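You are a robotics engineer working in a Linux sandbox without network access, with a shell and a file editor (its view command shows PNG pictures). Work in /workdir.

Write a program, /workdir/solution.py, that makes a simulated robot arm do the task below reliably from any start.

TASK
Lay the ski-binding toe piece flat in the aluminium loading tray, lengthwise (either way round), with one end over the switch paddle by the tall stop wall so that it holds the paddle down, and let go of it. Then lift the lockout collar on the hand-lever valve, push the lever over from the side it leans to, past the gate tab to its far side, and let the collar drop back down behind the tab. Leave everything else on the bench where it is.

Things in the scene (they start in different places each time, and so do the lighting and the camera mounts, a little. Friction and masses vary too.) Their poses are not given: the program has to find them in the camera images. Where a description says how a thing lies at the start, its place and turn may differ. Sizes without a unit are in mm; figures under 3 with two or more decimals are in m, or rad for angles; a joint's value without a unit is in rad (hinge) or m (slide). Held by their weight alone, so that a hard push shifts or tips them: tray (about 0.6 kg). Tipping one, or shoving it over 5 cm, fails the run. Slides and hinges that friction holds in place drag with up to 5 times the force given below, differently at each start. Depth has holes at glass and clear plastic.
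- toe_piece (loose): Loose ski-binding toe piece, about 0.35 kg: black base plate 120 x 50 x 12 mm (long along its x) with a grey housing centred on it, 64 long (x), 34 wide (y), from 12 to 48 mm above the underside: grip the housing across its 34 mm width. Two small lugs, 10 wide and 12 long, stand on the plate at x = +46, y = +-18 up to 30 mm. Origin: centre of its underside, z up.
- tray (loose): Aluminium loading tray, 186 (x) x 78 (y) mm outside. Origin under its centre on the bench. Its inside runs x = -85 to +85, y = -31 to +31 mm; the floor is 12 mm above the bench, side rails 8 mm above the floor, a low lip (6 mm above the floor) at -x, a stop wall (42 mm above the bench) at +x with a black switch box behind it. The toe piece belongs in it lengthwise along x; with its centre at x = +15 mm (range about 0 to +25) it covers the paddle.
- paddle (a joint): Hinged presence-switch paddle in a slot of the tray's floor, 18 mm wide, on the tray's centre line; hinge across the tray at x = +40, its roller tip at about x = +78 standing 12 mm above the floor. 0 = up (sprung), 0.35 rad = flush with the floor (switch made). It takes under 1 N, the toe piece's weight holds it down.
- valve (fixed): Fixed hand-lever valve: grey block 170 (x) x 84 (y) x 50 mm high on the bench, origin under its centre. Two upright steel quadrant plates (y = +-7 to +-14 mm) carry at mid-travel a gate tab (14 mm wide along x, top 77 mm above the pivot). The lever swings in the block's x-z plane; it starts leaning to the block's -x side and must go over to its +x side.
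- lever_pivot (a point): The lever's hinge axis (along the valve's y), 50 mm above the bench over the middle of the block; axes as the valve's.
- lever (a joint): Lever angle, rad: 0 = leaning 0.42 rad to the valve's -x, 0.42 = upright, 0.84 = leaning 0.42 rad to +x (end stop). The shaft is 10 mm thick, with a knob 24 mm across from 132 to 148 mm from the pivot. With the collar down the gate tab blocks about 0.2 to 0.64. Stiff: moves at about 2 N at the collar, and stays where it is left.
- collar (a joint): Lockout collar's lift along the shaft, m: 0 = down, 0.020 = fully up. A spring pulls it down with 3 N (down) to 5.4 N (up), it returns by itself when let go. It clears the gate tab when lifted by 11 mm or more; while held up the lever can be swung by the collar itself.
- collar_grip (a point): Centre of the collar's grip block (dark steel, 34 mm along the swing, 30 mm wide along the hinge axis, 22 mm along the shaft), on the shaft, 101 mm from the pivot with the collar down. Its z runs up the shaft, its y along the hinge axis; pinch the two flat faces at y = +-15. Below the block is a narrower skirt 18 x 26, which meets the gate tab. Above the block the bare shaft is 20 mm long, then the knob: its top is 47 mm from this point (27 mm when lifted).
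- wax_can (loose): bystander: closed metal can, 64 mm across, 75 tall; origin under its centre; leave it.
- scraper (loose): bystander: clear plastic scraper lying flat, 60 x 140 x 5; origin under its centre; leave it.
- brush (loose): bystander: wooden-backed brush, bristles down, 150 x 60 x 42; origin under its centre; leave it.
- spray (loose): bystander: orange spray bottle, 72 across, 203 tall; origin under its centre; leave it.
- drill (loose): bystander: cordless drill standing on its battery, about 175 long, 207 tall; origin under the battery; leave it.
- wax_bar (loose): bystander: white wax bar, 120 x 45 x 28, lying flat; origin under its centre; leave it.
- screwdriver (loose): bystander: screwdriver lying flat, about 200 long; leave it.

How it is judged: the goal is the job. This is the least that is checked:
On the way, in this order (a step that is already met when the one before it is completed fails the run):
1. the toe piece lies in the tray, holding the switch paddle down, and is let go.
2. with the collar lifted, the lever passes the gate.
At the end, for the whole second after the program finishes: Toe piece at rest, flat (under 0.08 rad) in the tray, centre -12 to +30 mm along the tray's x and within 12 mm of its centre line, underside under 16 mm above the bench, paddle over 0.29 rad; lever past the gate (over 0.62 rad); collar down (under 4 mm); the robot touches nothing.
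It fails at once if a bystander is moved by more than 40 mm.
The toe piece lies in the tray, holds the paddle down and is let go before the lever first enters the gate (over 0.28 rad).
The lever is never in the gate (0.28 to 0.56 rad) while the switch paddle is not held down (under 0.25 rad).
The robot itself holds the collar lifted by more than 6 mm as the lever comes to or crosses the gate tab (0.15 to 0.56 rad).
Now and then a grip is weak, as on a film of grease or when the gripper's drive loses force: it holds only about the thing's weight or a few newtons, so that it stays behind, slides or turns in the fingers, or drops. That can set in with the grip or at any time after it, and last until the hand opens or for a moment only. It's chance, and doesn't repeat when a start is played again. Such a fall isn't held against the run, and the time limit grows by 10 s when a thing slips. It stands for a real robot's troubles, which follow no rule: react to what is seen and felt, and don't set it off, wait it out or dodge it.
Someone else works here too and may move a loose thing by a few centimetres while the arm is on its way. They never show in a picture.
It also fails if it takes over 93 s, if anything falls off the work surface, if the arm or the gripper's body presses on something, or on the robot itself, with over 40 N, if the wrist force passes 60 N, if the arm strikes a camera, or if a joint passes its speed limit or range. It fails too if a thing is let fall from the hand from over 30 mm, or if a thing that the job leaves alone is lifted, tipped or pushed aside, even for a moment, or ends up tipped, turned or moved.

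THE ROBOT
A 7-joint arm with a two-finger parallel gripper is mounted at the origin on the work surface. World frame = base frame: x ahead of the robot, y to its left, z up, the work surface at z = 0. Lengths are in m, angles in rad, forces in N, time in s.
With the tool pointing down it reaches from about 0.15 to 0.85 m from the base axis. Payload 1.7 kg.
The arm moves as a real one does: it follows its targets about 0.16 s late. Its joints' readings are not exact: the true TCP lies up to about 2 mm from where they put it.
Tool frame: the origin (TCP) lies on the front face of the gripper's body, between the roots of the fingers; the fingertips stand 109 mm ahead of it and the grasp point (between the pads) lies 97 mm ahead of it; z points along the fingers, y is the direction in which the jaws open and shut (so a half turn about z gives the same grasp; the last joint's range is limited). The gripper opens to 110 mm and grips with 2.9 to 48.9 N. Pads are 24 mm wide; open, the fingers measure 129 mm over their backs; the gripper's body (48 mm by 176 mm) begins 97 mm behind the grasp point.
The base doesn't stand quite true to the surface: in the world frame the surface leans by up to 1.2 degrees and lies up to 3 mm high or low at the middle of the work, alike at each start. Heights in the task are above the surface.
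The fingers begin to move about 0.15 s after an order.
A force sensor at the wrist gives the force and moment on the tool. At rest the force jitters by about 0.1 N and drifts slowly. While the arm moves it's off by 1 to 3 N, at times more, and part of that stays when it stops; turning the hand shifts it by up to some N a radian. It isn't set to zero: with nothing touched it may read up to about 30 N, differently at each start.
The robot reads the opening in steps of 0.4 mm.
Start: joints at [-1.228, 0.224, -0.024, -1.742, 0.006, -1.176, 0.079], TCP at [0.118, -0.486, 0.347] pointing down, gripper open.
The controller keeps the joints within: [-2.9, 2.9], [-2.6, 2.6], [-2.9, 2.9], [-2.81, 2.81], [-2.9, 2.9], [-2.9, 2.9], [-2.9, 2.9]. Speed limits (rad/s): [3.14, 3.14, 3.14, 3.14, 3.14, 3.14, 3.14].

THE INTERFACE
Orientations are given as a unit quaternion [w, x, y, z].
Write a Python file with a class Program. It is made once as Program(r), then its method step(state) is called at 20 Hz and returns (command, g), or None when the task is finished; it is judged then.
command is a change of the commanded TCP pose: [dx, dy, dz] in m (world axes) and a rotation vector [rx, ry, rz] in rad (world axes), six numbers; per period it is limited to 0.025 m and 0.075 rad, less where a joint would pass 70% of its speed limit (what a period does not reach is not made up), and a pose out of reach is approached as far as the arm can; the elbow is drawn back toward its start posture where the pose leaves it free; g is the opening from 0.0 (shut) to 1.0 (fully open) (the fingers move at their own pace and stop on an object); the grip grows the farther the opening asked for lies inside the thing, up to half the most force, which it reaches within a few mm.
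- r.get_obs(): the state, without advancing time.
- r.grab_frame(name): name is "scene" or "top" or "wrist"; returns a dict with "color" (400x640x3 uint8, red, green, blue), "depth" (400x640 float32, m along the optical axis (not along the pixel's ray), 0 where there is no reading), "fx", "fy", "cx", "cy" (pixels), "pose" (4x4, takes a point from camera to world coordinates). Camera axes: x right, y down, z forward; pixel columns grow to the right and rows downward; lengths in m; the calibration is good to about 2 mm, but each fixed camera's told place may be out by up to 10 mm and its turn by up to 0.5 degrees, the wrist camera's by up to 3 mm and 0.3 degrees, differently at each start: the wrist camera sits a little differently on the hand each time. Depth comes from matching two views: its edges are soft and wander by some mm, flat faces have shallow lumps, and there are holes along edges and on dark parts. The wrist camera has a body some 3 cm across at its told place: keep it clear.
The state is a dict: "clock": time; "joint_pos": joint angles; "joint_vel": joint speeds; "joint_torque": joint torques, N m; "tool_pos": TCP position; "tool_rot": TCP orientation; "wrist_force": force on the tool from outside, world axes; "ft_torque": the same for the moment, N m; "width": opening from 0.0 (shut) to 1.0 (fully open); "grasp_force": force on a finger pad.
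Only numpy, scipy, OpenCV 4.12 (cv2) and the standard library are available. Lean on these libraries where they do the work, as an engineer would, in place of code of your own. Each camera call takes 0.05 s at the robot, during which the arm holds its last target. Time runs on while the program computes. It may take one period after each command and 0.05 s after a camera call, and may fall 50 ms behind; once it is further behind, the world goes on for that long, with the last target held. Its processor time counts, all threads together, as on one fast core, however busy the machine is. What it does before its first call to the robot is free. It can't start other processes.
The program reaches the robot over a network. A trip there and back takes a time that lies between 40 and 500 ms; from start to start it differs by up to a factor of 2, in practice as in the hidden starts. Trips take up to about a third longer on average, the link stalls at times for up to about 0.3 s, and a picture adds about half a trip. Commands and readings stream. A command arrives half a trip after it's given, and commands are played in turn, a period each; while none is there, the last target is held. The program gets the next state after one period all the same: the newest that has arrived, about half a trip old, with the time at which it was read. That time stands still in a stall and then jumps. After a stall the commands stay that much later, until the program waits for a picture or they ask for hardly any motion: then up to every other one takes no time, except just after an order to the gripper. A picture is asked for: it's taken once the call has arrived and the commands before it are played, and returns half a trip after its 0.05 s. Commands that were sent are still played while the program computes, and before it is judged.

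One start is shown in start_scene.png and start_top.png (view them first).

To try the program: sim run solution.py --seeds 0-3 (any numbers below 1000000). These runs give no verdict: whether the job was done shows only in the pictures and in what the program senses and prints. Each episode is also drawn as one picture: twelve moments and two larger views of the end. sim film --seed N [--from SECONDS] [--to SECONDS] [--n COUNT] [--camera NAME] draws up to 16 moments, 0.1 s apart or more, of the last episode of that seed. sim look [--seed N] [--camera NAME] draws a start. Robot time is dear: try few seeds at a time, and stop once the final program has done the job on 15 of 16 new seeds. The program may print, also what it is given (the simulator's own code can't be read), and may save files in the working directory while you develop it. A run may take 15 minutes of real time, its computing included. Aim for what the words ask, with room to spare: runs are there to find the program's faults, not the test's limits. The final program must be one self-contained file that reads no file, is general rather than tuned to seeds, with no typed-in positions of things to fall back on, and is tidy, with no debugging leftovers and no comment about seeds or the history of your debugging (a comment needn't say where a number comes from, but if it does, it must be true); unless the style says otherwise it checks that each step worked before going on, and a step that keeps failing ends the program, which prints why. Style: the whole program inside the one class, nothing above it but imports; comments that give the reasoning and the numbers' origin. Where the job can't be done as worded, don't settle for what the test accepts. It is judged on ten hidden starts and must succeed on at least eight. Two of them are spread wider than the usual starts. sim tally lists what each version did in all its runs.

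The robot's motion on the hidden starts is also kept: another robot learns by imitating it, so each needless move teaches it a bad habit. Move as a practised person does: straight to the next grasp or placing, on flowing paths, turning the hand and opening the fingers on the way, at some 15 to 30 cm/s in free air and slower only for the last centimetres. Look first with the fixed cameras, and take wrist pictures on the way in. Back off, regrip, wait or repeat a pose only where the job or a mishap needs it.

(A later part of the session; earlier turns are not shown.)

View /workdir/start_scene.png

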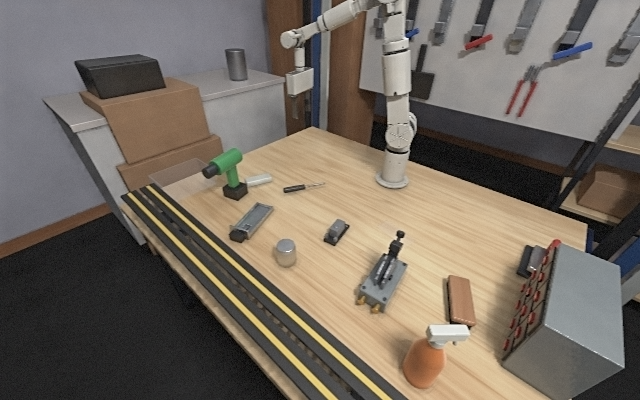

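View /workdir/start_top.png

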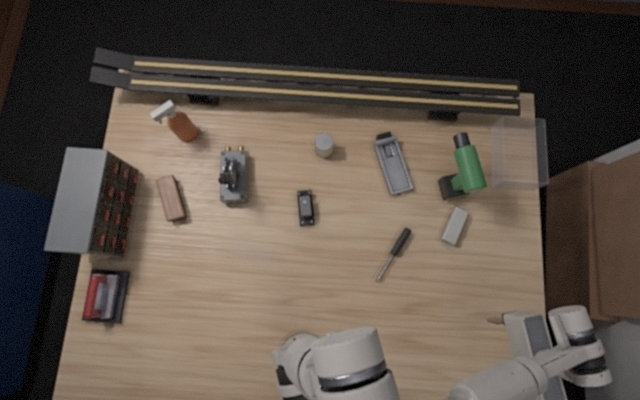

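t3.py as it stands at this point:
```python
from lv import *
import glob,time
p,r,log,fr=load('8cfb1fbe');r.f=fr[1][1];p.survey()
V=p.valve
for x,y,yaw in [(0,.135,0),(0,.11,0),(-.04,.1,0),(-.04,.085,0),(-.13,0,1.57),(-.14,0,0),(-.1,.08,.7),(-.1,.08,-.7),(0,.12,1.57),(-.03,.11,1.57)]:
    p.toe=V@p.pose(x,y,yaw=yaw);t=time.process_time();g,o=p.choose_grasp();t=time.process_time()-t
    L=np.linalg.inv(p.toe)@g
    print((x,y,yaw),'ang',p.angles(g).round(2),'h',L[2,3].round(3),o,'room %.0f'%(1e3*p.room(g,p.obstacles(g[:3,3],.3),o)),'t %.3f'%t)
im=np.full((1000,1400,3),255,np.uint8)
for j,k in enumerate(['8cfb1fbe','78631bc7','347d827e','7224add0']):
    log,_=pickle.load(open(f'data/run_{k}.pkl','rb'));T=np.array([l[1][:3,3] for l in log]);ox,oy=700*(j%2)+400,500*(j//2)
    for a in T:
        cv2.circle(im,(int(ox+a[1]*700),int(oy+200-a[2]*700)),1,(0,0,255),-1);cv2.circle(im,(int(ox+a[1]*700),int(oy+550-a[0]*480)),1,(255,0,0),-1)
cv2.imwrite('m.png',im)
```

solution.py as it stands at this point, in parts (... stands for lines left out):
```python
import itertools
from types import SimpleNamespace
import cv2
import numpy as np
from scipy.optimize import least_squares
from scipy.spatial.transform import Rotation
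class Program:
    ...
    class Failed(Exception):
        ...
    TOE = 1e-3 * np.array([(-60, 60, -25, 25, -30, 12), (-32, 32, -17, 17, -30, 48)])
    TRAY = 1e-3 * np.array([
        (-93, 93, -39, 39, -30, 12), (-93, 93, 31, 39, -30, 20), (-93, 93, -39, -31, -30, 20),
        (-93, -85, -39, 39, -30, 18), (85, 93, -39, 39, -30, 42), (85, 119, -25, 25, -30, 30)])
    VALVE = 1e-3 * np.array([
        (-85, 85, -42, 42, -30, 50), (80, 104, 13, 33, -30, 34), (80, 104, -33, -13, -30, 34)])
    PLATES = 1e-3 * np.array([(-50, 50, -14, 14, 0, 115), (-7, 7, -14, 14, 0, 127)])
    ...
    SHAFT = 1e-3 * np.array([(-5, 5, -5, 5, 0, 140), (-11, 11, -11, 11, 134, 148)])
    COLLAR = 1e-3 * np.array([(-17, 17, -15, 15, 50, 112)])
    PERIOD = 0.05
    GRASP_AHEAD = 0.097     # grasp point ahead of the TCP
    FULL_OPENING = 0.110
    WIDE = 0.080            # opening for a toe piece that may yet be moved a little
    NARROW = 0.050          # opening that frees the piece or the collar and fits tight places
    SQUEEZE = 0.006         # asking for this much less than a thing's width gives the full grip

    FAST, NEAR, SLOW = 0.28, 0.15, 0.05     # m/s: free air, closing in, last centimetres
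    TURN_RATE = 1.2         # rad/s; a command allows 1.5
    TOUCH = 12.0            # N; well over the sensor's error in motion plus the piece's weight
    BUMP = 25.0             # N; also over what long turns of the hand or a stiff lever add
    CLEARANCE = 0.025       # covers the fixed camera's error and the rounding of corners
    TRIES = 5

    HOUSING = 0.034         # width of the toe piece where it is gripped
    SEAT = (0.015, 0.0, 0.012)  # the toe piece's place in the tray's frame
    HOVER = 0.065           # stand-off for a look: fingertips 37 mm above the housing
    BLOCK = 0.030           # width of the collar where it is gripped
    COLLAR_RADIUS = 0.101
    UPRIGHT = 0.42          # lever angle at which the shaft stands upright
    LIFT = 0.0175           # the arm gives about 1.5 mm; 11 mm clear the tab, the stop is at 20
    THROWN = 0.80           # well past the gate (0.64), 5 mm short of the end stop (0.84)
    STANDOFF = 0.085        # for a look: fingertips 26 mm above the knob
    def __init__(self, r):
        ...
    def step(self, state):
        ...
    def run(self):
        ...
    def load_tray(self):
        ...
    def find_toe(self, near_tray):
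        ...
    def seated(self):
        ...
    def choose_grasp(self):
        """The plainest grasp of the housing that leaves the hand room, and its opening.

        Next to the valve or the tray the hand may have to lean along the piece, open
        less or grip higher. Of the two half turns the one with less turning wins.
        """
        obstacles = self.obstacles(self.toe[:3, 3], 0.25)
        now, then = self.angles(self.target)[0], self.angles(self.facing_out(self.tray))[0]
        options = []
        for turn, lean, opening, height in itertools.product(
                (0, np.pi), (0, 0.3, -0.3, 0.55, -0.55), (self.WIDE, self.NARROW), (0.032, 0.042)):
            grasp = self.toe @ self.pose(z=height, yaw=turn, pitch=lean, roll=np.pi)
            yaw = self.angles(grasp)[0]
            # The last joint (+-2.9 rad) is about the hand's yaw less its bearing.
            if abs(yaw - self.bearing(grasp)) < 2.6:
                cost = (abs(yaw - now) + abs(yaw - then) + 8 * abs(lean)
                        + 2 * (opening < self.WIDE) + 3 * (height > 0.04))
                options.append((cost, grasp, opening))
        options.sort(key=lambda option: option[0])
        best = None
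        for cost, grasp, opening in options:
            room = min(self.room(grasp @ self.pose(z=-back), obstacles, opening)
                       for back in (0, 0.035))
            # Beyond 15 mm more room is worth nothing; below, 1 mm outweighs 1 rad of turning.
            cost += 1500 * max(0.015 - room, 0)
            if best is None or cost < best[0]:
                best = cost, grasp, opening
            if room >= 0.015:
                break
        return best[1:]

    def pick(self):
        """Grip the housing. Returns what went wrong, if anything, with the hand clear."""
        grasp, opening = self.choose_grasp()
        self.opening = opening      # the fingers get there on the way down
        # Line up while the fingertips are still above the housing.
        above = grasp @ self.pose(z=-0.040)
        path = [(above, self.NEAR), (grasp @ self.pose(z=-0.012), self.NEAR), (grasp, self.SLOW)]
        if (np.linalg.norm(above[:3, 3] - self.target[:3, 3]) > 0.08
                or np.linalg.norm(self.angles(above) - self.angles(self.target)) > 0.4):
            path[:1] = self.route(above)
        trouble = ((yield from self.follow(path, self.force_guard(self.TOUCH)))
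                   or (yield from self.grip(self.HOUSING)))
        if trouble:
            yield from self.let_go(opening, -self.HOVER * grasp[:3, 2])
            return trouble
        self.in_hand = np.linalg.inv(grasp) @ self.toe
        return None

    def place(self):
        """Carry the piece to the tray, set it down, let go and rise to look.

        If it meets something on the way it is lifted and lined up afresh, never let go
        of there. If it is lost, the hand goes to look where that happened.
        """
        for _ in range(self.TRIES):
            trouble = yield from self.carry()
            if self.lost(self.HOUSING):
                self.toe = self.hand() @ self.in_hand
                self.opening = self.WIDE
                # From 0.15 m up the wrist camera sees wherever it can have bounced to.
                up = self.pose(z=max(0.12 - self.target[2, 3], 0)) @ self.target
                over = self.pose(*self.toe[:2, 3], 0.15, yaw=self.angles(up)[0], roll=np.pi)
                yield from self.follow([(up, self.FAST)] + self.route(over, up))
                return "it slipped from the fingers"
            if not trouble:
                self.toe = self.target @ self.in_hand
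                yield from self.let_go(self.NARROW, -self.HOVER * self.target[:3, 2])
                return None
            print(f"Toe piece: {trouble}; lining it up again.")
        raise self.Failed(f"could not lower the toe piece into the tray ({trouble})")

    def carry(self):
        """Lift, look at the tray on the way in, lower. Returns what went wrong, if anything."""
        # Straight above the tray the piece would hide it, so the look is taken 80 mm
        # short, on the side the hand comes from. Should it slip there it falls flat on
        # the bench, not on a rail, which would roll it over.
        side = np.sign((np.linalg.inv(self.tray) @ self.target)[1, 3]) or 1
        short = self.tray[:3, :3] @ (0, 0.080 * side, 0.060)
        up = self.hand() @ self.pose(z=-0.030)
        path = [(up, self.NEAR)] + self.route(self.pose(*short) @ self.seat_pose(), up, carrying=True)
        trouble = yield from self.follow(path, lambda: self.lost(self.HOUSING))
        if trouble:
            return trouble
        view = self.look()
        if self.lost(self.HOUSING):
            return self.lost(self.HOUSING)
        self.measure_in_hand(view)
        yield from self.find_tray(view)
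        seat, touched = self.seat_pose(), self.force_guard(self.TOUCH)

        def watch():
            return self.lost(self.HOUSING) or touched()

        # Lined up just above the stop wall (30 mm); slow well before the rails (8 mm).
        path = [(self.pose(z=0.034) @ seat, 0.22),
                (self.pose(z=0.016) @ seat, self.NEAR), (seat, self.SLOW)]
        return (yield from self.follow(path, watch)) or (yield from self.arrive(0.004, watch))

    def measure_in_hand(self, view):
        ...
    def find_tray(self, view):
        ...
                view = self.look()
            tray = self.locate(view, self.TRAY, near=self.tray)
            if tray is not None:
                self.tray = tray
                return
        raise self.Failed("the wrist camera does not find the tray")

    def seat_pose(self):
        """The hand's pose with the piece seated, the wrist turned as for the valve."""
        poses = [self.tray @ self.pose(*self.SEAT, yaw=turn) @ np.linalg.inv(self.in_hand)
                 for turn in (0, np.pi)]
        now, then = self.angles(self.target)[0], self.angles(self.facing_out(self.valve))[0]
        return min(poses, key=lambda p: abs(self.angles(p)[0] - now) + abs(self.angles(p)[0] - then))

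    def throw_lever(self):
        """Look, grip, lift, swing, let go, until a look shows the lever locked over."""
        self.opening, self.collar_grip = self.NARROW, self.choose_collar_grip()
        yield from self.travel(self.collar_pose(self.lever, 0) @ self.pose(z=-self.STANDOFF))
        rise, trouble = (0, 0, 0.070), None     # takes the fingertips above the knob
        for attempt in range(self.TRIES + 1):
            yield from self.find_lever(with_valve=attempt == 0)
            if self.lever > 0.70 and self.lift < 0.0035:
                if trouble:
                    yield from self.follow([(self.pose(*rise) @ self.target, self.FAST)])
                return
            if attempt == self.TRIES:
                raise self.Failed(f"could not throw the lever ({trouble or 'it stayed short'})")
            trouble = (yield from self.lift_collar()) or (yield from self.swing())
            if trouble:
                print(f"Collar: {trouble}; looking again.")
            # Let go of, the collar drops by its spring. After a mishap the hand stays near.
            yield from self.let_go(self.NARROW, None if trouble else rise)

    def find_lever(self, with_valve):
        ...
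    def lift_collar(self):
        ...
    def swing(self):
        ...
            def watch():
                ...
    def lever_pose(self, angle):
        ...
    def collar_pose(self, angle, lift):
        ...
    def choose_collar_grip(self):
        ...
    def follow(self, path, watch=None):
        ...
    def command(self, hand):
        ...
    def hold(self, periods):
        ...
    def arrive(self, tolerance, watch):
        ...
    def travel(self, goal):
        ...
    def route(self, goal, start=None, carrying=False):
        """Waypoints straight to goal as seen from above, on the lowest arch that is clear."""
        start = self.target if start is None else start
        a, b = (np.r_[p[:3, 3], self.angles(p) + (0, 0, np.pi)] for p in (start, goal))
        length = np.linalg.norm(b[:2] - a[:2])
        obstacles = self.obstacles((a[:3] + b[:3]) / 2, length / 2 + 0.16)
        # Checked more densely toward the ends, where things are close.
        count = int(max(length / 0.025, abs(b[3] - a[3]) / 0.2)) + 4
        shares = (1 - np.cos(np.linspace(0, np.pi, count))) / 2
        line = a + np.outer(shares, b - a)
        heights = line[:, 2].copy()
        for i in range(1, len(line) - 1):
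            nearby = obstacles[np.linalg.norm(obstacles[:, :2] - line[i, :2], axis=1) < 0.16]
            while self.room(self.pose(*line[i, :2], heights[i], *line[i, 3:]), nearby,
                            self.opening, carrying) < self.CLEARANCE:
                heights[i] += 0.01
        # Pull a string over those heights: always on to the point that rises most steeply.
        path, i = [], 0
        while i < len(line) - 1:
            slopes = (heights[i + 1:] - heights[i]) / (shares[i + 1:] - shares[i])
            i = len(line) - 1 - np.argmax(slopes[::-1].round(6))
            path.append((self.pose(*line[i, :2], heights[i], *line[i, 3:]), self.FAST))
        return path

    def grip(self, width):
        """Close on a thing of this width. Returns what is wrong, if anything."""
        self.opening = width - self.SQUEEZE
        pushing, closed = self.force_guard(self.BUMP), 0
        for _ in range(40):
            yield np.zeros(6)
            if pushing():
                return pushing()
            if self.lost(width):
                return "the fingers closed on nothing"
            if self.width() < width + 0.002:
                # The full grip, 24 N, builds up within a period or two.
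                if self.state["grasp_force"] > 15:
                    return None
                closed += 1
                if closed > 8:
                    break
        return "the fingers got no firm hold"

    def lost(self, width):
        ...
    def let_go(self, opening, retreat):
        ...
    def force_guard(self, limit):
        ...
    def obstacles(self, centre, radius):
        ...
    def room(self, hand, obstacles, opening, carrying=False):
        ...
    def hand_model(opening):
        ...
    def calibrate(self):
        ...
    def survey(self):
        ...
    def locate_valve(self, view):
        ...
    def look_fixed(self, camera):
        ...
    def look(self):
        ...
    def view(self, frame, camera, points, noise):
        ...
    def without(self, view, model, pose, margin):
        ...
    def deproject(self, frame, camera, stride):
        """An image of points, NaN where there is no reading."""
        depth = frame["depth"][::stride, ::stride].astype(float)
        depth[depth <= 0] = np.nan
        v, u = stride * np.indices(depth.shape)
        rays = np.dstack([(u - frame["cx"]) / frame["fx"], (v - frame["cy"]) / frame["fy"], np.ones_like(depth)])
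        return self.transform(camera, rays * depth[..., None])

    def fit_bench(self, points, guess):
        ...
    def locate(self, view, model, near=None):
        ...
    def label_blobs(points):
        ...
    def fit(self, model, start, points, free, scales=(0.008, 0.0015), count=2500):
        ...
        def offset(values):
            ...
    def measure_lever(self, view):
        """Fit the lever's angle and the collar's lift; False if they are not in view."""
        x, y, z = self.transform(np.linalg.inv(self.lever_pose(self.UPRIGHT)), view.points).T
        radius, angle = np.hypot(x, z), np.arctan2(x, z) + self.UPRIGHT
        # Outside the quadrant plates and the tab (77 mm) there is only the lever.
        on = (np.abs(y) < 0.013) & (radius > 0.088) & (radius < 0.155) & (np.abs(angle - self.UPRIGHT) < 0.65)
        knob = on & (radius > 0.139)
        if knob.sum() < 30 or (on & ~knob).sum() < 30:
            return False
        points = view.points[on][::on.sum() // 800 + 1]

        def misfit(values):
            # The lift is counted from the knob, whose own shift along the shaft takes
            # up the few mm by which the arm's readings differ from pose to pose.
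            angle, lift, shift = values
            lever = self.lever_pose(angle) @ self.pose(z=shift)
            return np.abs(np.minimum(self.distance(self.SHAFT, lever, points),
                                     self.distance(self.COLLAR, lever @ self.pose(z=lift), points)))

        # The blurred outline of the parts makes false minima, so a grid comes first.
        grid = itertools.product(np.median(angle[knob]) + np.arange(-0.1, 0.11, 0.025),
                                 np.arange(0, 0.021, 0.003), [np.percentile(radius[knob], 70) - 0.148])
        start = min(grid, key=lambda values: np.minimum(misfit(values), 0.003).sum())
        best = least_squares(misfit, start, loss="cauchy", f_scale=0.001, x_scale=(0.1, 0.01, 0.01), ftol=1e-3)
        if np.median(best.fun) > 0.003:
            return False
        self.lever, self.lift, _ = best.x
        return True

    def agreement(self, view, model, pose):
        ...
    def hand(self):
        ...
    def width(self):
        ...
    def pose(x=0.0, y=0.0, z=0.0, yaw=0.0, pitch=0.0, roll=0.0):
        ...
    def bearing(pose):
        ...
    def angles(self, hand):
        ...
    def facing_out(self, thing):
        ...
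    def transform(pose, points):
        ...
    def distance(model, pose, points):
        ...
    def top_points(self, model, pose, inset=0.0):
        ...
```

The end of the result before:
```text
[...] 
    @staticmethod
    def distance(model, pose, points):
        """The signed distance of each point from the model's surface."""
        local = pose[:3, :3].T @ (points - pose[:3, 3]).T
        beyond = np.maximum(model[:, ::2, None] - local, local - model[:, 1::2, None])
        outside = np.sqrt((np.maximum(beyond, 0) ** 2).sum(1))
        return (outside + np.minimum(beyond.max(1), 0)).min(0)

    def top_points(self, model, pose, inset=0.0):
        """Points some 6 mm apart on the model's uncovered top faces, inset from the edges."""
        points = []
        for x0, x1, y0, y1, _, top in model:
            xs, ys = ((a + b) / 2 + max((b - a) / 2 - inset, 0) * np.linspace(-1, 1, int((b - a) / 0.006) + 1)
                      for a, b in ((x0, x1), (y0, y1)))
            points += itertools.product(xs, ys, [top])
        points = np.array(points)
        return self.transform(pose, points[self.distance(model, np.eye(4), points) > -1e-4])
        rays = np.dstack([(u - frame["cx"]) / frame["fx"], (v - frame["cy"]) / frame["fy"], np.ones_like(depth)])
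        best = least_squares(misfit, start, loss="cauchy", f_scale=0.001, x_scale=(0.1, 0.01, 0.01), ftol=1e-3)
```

```bash
cd /workdir; python3 - <<'E'
exec(open('ed.py').read())
between('''        """The plainest grasp of the housing''',"        now, then = self.angles(self.target)[0], self.angles(self.facing_out(self.tray))",'''        """The plainest grasp of the housing that leaves the hand room, and its opening.

        Where things stand close, here or at the tray, the hand may have to lean along
        the piece, open less or grip higher. Else the half turn with less turning wins.
        """
        obstacles = self.obstacles(self.toe[:3, 3], 0.25)
''')
between("        best = None\n        for cost, grasp","    def pick(self)",'''        best = None
        for cost, grasp, opening in options:
            here = min(self.room(grasp @ self.pose(z=-back), obstacles, opening) for back in (0, 0.035))
            there = max(self.room_at_tray(seat) for seat in self.seat_poses(np.linalg.inv(grasp) @ self.toe))
            crowding = self.crowding(here) + self.crowding(there)
            if best is None or cost + crowding < best[0]:
                best = cost + crowding, grasp, opening
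            if not crowding:
                break
        return best[1:]

    @staticmethod
    def crowding(room):
        """Lack of room, priced in rad of turning: each mm short of 15 outweighs a rad."""
        return 1500 * max(0.015 - room, 0)

''')
rep('''                # From 0.15 m up the wrist camera sees wherever it can have bounced to.
''','''                # From 0.15 m up the wrist camera takes in some 0.2 m to either side.
''')
rep("self.route(over, up))","self.route(self.raised(over), up))")
between("        up = self.hand() @ self.pose(z=-0.030)","        trouble = yield from self.follow(path, lambda",'''        short = self.raised(self.pose(*short) @ self.choose_seat(), carrying=True)
        # Straight up until the pads (28 mm deep) would be off a piece that stays behind.
        up = self.hand() @ self.pose(z=-0.042)
        path = [(up, self.NEAR)] + self.route(short, up, carrying=True)
''')
rep('''        seat, touched = self.seat_pose(), self.force_guard(self.TOUCH)
''','''        seat = max(self.seat_poses(self.in_hand), key=lambda pose: pose[:3, 0] @ self.target[:3, 0])
        touched = self.force_guard(self.TOUCH)
''')
between("    def seat_pose(self)","    def throw_lever",'''    def seat_poses(self, in_hand):
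        """The hand's poses with the piece seated, one for each way round."""
        return [self.tray @ self.pose(*self.SEAT, yaw=turn) @ np.linalg.inv(in_hand) for turn in (0, np.pi)]

    def choose_seat(self):
        """The way round that has room and needs less turning, now and on to the valve."""
        now, then = self.angles(self.target)[0], self.angles(self.facing_out(self.valve))[0]

        def cost(seat):
            yaw = self.angles(seat)[0]
            beyond_stop = abs(yaw - self.bearing(seat)) > self.YAW_RANGE
            return abs(yaw - now) + abs(yaw - then) + self.crowding(self.room_at_tray(seat)) + 100 * beyond_stop

        return min(self.seat_poses(self.in_hand), key=cost)

    def room_at_tray(self, hand):
        """Room from what stands taller than the tray's stop wall, which the hand clears."""
        obstacles = self.obstacles(self.tray[:3, 3], 0.25)
        return self.room(hand, obstacles[obstacles[:, 2] > self.tray[2, 3] + 0.05], self.NARROW)

''')
rep('''            # The last joint (+-2.9 rad) is about the hand's yaw less its bearing.
            if abs(yaw - self.bearing(grasp)) < 2.6:''','''            if abs(yaw - self.bearing(grasp)) < self.YAW_RANGE:''')
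rep("    TOUCH = 12.0 ","    YAW_RANGE = 2.6         # the last joint (+-2.9 rad) is about the hand's yaw less its bearing\n    TOUCH = 12.0 ")
between("        heights = line[:, 2].copy()","        # Pull a string",'''        heights = np.array([a[2], *(self.raised(self.pose(*at), carrying, obstacles)[2, 3]
                                    for at in line[1:-1]), b[2]])
''')
rep("    def grip(self",'''    def raised(self, hand, carrying=False, obstacles=None):
        """The pose, raised as far as it takes to be clear of everything."""
        if obstacles is None:
            obstacles = self.obstacles(hand[:3, 3], 0.2)
        obstacles = obstacles[np.linalg.norm(obstacles[:, :2] - hand[:2, 3], axis=1) < 0.2]
        while self.room(hand, obstacles, self.opening, carrying) < self.CLEARANCE:
            hand = self.pose(z=0.01) @ hand
        return hand

    def grip(self''')
rep("length / 2 + 0.16","length / 2 + 0.2")
rep('''        rays = np.dstack([(u - frame["cx"]) / frame["fx"], (v - frame["cy"]) / frame["fy"], np.ones_like(depth)])
        return self.transform(camera, rays * depth[..., None])''','''        x, y = (u - frame["cx"]) / frame["fx"], (v - frame["cy"]) / frame["fy"]
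        return self.transform(camera, np.dstack([x * depth, y * depth, depth]))''')
rep('''loss="cauchy", f_scale=0.001, x_scale=(0.1, 0.01, 0.01), ftol=1e-3)''','''loss="cauchy", f_scale=0.001,
                             x_scale=(0.1, 0.01, 0.01), ftol=1e-3)''')
rep('''            return abs(yaw - now) + abs(yaw - then) + self.crowding(self.room_at_tray(seat)) + 100 * beyond_stop''','''            crowding = self.crowding(self.room_at_tray(seat))
            return np.inf if beyond_stop else abs(yaw - now) + abs(yaw - then) + crowding''')
save()
E
OMP_NUM_THREADS=1 python3 t3.py; sed -n '/def lift_collar/,/def calibrate/p' solution.py; sim run solution.py --seeds 100-103
```

```text
(0, 0.135, 0) ang [-0.38 -0.01 -0.02] h 0.032 0.08 room 18 t 0.006
(0, 0.11, 0) ang [-0.38  0.29 -0.02] h 0.042 0.08 room 15 t 0.042
(-0.04, 0.1, 0) ang [-0.37 -0.56 -0.02] h 0.032 0.05 room 16 t 0.030
(-0.04, 0.085, 0) ang [-0.37 -0.56 -0.02] h 0.032 0.05 room 9 t 0.042
(-0.13, 0, 1.57) ang [-1.94  0.53  0.01] h 0.032 0.05 room 10 t 0.078
(-0.14, 0, 0) ang [-0.37 -0.31 -0.02] h 0.032 0.08 room 28 t 0.011
(-0.1, 0.08, 0.7) ang [ 0.31  0.55 -0.02] h 0.032 0.05 room 9 t 0.075
(-0.1, 0.08, -0.7) ang [-1.08 -0.32 -0.01] h 0.032 0.08 room 29 t 0.011
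(0, 0.12, 1.57) ang [-1.95 -0.02  0.01] h 0.032 0.08 room 17 t 0.005
(-0.03, 0.11, 1.57) ang [ 1.19  0.02 -0.01] h 0.032 0.08 room 35 t 0.007
    def lift_collar(self):
        """Pinch the collar and draw it up the shaft. Returns what went wrong, if anything."""
        # It is either down or, after a slip, resting on the tab.
        grasp = self.collar_pose(self.lever, self.lift if self.lift > 0.005 else 0)
        path = [(grasp, self.SLOW)]
        if (np.linalg.inv(grasp) @ self.target)[2, 3] < -0.06:
            # Line up above the knob, then come down along the fingers.
            path[:0] = [(grasp @ self.pose(z=-back), self.NEAR) for back in (0.060, 0.012)]
        self.free_force = np.array(self.state["wrist_force"])
        trouble = ((yield from self.follow(path, self.force_guard(self.TOUCH)))
                   or (yield from self.grip(self.BLOCK)))
        if trouble:
            return trouble
        yield from self.follow([(self.collar_pose(self.lever, self.LIFT), self.SLOW)])
        yield from self.hold(2)     # for the arm to catch up before the picture
        return None

    def swing(self):
        """Carry the collar along its arc, the hand turning with the lever.

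        The lever must not come to the gate with the collar down, so it is moved only
        after a picture has shown the collar up. From then on a sudden fall in the
        spring's pull (some 5 N) gives a slip away, and brings another picture.
        """
        start = self.lever
        for _ in range(self.TRIES):
            if not self.measure_lever(self.look()) or self.lift < 0.0125:
                return "it is not up in the fingers"
            blocked, pulls = self.force_guard(self.BUMP), []

            def watch():
                pulls.append((self.state["wrist_force"] - self.free_force) @ self.hand()[:3, 2])
                eased = len(pulls) > 2 and np.median(pulls[-12:-2]) - max(pulls[-2:]) > 2.0
                return self.lost(self.BLOCK) or blocked() or (eased and "its pull eased")

            path = [(self.collar_pose(angle, self.LIFT), 0.07)
                    for angle in np.linspace(start, self.THROWN, 16)[1:]]
            trouble = (yield from self.follow(path, watch)) or (yield from self.arrive(0.007, watch))
            if not trouble or self.lost(self.BLOCK) or blocked():
                break
            x, _, z = (np.linalg.inv(self.lever_pose(self.UPRIGHT)) @ self.target)[:3, 3]
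            start = self.UPRIGHT + np.arctan2(x, z)
        return trouble

    def lever_pose(self, angle):
        """The frame on the pivot whose z runs up the shaft."""
        return self.valve @ self.pose(z=0.050, pitch=angle - self.UPRIGHT)

    def collar_pose(self, angle, lift):
        return self.lever_pose(angle) @ self.pose(z=lift) @ self.collar_grip

    def choose_collar_grip(self):
        """The hand on the lowered collar, in the lever's frame.

        The fingers lie along the shaft if they can. They lean, by as little as will do,
        if the swing would bring the hand within 25 mm of a bystander, or the wrist
        (0.316 m behind the grasp point) over 0.85 m from the shoulder (0.255 m up).
        Those lengths were fitted to the arm's readings; it is straight at 0.91 m.
        """
        turn = 0 if self.facing_out(self.valve)[:3, 0] @ self.valve[:3, 0] > 0 else np.pi
        nearby = self.clutter[np.linalg.norm(self.clutter - self.valve[:3, 3], axis=1) < 0.35]
        options = []
        for lean in np.arange(0, 0.61, 0.1):
            grip = self.pose(z=self.COLLAR_RADIUS, yaw=turn, pitch=-lean, roll=np.pi)
            hands = [self.lever_pose(angle) @ self.pose(z=self.LIFT) @ grip
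                     for angle in (self.lever, self.THROWN)]
            reach = max(np.linalg.norm(hand[:3, 3] - 0.316 * hand[:3, 2] - (0, 0, 0.255)) for hand in hands)
            room = min(self.room(hand, nearby, self.NARROW) for hand in hands)
            options.append((max(reach - 0.85, 0) + max(self.CLEARANCE - room, 0) + 0.005 * lean, grip))
        return min(options, key=lambda option: option[0])[1]

    # ------------------------------------------------------------------- motion

    def follow(self, path, watch=None):
        """Flow through (pose, speed) waypoints; stop if watch() reports something.

        The polyline is sampled in time and smoothed over 0.35 s, which ramps the speed
        and rounds the corners but ends exactly on the last waypoint.
        """
        knots = np.array([np.r_[p[:3, 3], self.angles(p)] for p in [self.target] + [p for p, _ in path]])
        legs = np.diff(knots, axis=0)
        spans = np.maximum(np.linalg.norm(legs[:, :3], axis=1) / [speed for _, speed in path],
                           np.linalg.norm(legs[:, 3:], axis=1) / self.TURN_RATE)
        times = np.r_[0, np.cumsum(spans + 1e-6)]
        kernel = np.hanning(9)[1:-1] / 4
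        clock = self.PERIOD * np.arange(2 - len(kernel), np.ceil(times[-1] / self.PERIOD) + len(kernel))
        for x, y, z, yaw, pitch, roll in np.transpose(
                [np.convolve(np.interp(clock, times, k), kernel, "valid") for k in knots.T]):
            trouble = watch and watch()
            if trouble:
                return trouble
            yield self.command(self.pose(x, y, z, yaw, pitch, roll + np.pi))
        return None

    def command(self, hand):
        """The change of the commanded TCP pose that takes the target to hand."""
        old, new = (p @ self.pose(z=-self.GRASP_AHEAD) for p in (self.target, hand))
        self.target = hand
        turn = Rotation.from_matrix(new[:3, :3] @ old[:3, :3].T)
        return np.r_[new[:3, 3] - old[:3, 3], turn.as_rotvec()]

    def hold(self, periods):
        for _ in range(periods):
            yield np.zeros(6)

    def arrive(self, tolerance, watch):
        """Wait for the readings, which lag by the link and the arm, to reach the target."""
        for _ in range(30):
            trouble = watch()
            if trouble or np.linalg.norm(self.hand()[:3, 3] - self.target[:3, 3]) < tolerance:
                return trouble
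            yield np.zeros(6)
        return "the arm did not get there"

    def travel(self, goal):
        trouble = yield from self.follow(self.route(goal), self.force_guard(self.BUMP))
        if trouble:
            yield from self.follow([(self.pose(z=0.03) @ self.hand(), self.NEAR)])
            raise self.Failed(f"{trouble} in what looked like free air")

    def route(self, goal, start=None, carrying=False):
        """Waypoints straight to goal as seen from above, on the lowest arch that is clear."""
        start = self.target if start is None else start
        a, b = (np.r_[p[:3, 3], self.angles(p) + (0, 0, np.pi)] for p in (start, goal))
        length = np.linalg.norm(b[:2] - a[:2])
        obstacles = self.obstacles((a[:3] + b[:3]) / 2, length / 2 + 0.2)
        # Checked more densely toward the ends, where things are close.
        count = int(max(length / 0.025, abs(b[3] - a[3]) / 0.2)) + 4
        shares = (1 - np.cos(np.linspace(0, np.pi, count))) / 2
        line = a + np.outer(shares, b - a)
        heights = np.array([a[2], *(self.raised(self.pose(*at), carrying, obstacles)[2, 3]
                                    for at in line[1:-1]), b[2]])
        # Pull a string over those heights: always on to the point that rises most steeply.
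        path, i = [], 0
        while i < len(line) - 1:
            slopes = (heights[i + 1:] - heights[i]) / (shares[i + 1:] - shares[i])
            i = len(line) - 1 - np.argmax(slopes[::-1].round(6))
            path.append((self.pose(*line[i, :2], heights[i], *line[i, 3:]), self.FAST))
        return path

    def raised(self, hand, carrying=False, obstacles=None):
        """The pose, raised as far as it takes to be clear of everything."""
        if obstacles is None:
            obstacles = self.obstacles(hand[:3, 3], 0.2)
        obstacles = obstacles[np.linalg.norm(obstacles[:, :2] - hand[:2, 3], axis=1) < 0.2]
        while self.room(hand, obstacles, self.opening, carrying) < self.CLEARANCE:
            hand = self.pose(z=0.01) @ hand
        return hand

    def grip(self, width):
        """Close on a thing of this width. Returns what is wrong, if anything."""
        self.opening = width - self.SQUEEZE
        pushing, closed = self.force_guard(self.BUMP), 0
        for _ in range(40):
            yield np.zeros(6)
            if pushing():
                return pushing()
            if self.lost(width):
                return "the fingers closed on nothing"
            if self.width() < width + 0.002:
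                # The full grip, 24 N, builds up within a period or two.
                if self.state["grasp_force"] > 15:
                    return None
                closed += 1
                if closed > 8:
                    break
        return "the fingers got no firm hold"

    def lost(self, width):
        """With nothing between them the fingers close on to the opening asked for."""
        return self.width() < width - self.SQUEEZE / 2 and "it slipped from the fingers"

    def let_go(self, opening, retreat):
        """Open, and once the pads are off move by retreat, if given."""
        free = min(self.width() + 0.004, opening - 0.002)
        self.opening = opening
        if np.linalg.norm(self.hand()[:3, 3] - self.target[:3, 3]) > 0.008:
            # The move was cut short with the target ahead of the hand: stop pushing on.
            yield from self.follow([(self.hand(), self.FAST)])
        for _ in range(40):
            if self.width() > free:
                break
            yield np.zeros(6)
        else:
            raise self.Failed("the fingers do not open")
        if retreat is not None:
            yield from self.follow([(self.pose(*retreat) @ self.target, self.FAST)])

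    def force_guard(self, limit):
        """A watch on the wrist force, counted from now since the sensor has no zero."""
        zero = np.array(self.state["wrist_force"])
        return lambda: (np.linalg.norm(self.state["wrist_force"] - zero) > limit
                        and "the hand met an unexpected force")

    def obstacles(self, centre, radius):
        """Points on everything but the toe piece, within radius as seen from above."""
        lever = np.vstack([self.SHAFT, self.COLLAR])
        points = np.vstack([self.clutter, self.top_points(self.TRAY, self.tray),
                            self.top_points(np.vstack([self.VALVE, self.PLATES]), self.valve),
                            self.top_points(lever, self.lever_pose(self.lever))])
        return points[np.linalg.norm(points[:, :2] - centre[:2], axis=1) < radius]

    def room(self, hand, obstacles, opening, carrying=False):
        """The least distance from the hand, and what it carries, to the obstacles."""
        if not len(obstacles):
            return np.inf
        room = self.distance(self.hand_model(opening), hand, obstacles).min()
        if carrying:
            piece = np.array([(-0.06, 0.06, -0.025, 0.025, 0, 0.048)])
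            room = min(room, self.distance(piece, hand @ self.in_hand, obstacles).min())
        return room

    @staticmethod
    def hand_model(opening):
        """Pads, fingers, body and camera. The pads' root (47 mm behind the grasp point)
        and thickness (3 mm) were measured in wrist pictures; the camera's box is drawn
        generously round its told place."""
        y = 500 * opening
        return 1e-3 * np.array([
            (-12, 12, y, y + 9.5, -47, 12), (-12, 12, -y - 9.5, -y, -47, 12),
            (-12, 12, y + 3, y + 9.5, -110, 12), (-12, 12, -y - 9.5, -y - 3, -110, 12),
            (-24, 24, -88, 88, -300, -97), (0, 97, -22, 22, -300, -146)])

    # --------------------------------------------------------------- perception

    def calibrate(self):
seed 100: ran (19.9 s, 0.34 s of it while the program computed)
  peaks (forces smoothed over 0.04 s; joint_speed as a share of its limit): {'wrist_N': 9.41, 'joint_speed': 0.42}
  printed:
    Done: toe piece seated, lever over, collar down.
seed 101: ran (20.49 s, 0.34 s of it while the program computed)
  peaks (forces smoothed over 0.04 s; joint_speed as a share of its limit): {'wrist_N': 8.0, 'joint_speed': 0.38}
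  printed:
    Done: toe piece seated, lever over, collar down.
seed 102: ran (20.46 s, 0.49 s of it while the program computed)
  peaks (forces smoothed over 0.04 s; joint_speed as a share of its limit): {'wrist_N': 8.31, 'joint_speed': 0.35}; upsets: ['toe_piece was moved 26 mm at 2.9 s']
  printed:
    Done: toe piece seated, lever over, collar down.
seed 103: ran (19.44 s, 0.33 s of it while the program computed)
  peaks (forces smoothed over 0.04 s; joint_speed as a share of its limit): {'wrist_N': 7.44, 'joint_speed': 0.3}; upsets: ['toe_piece was moved 18 mm at 2.4 s']
  printed:
    Done: toe piece seated, lever over, collar down.
seed 100 drawn, picture: /workdir/pics/film_28_100.png
seed 101 drawn, picture: /workdir/pics/film_28_101.png
seed 102 drawn, picture: /workdir/pics/film_28_102.png
seed 103 drawn, picture: /workdir/pics/film_28_103.png
4 run
```

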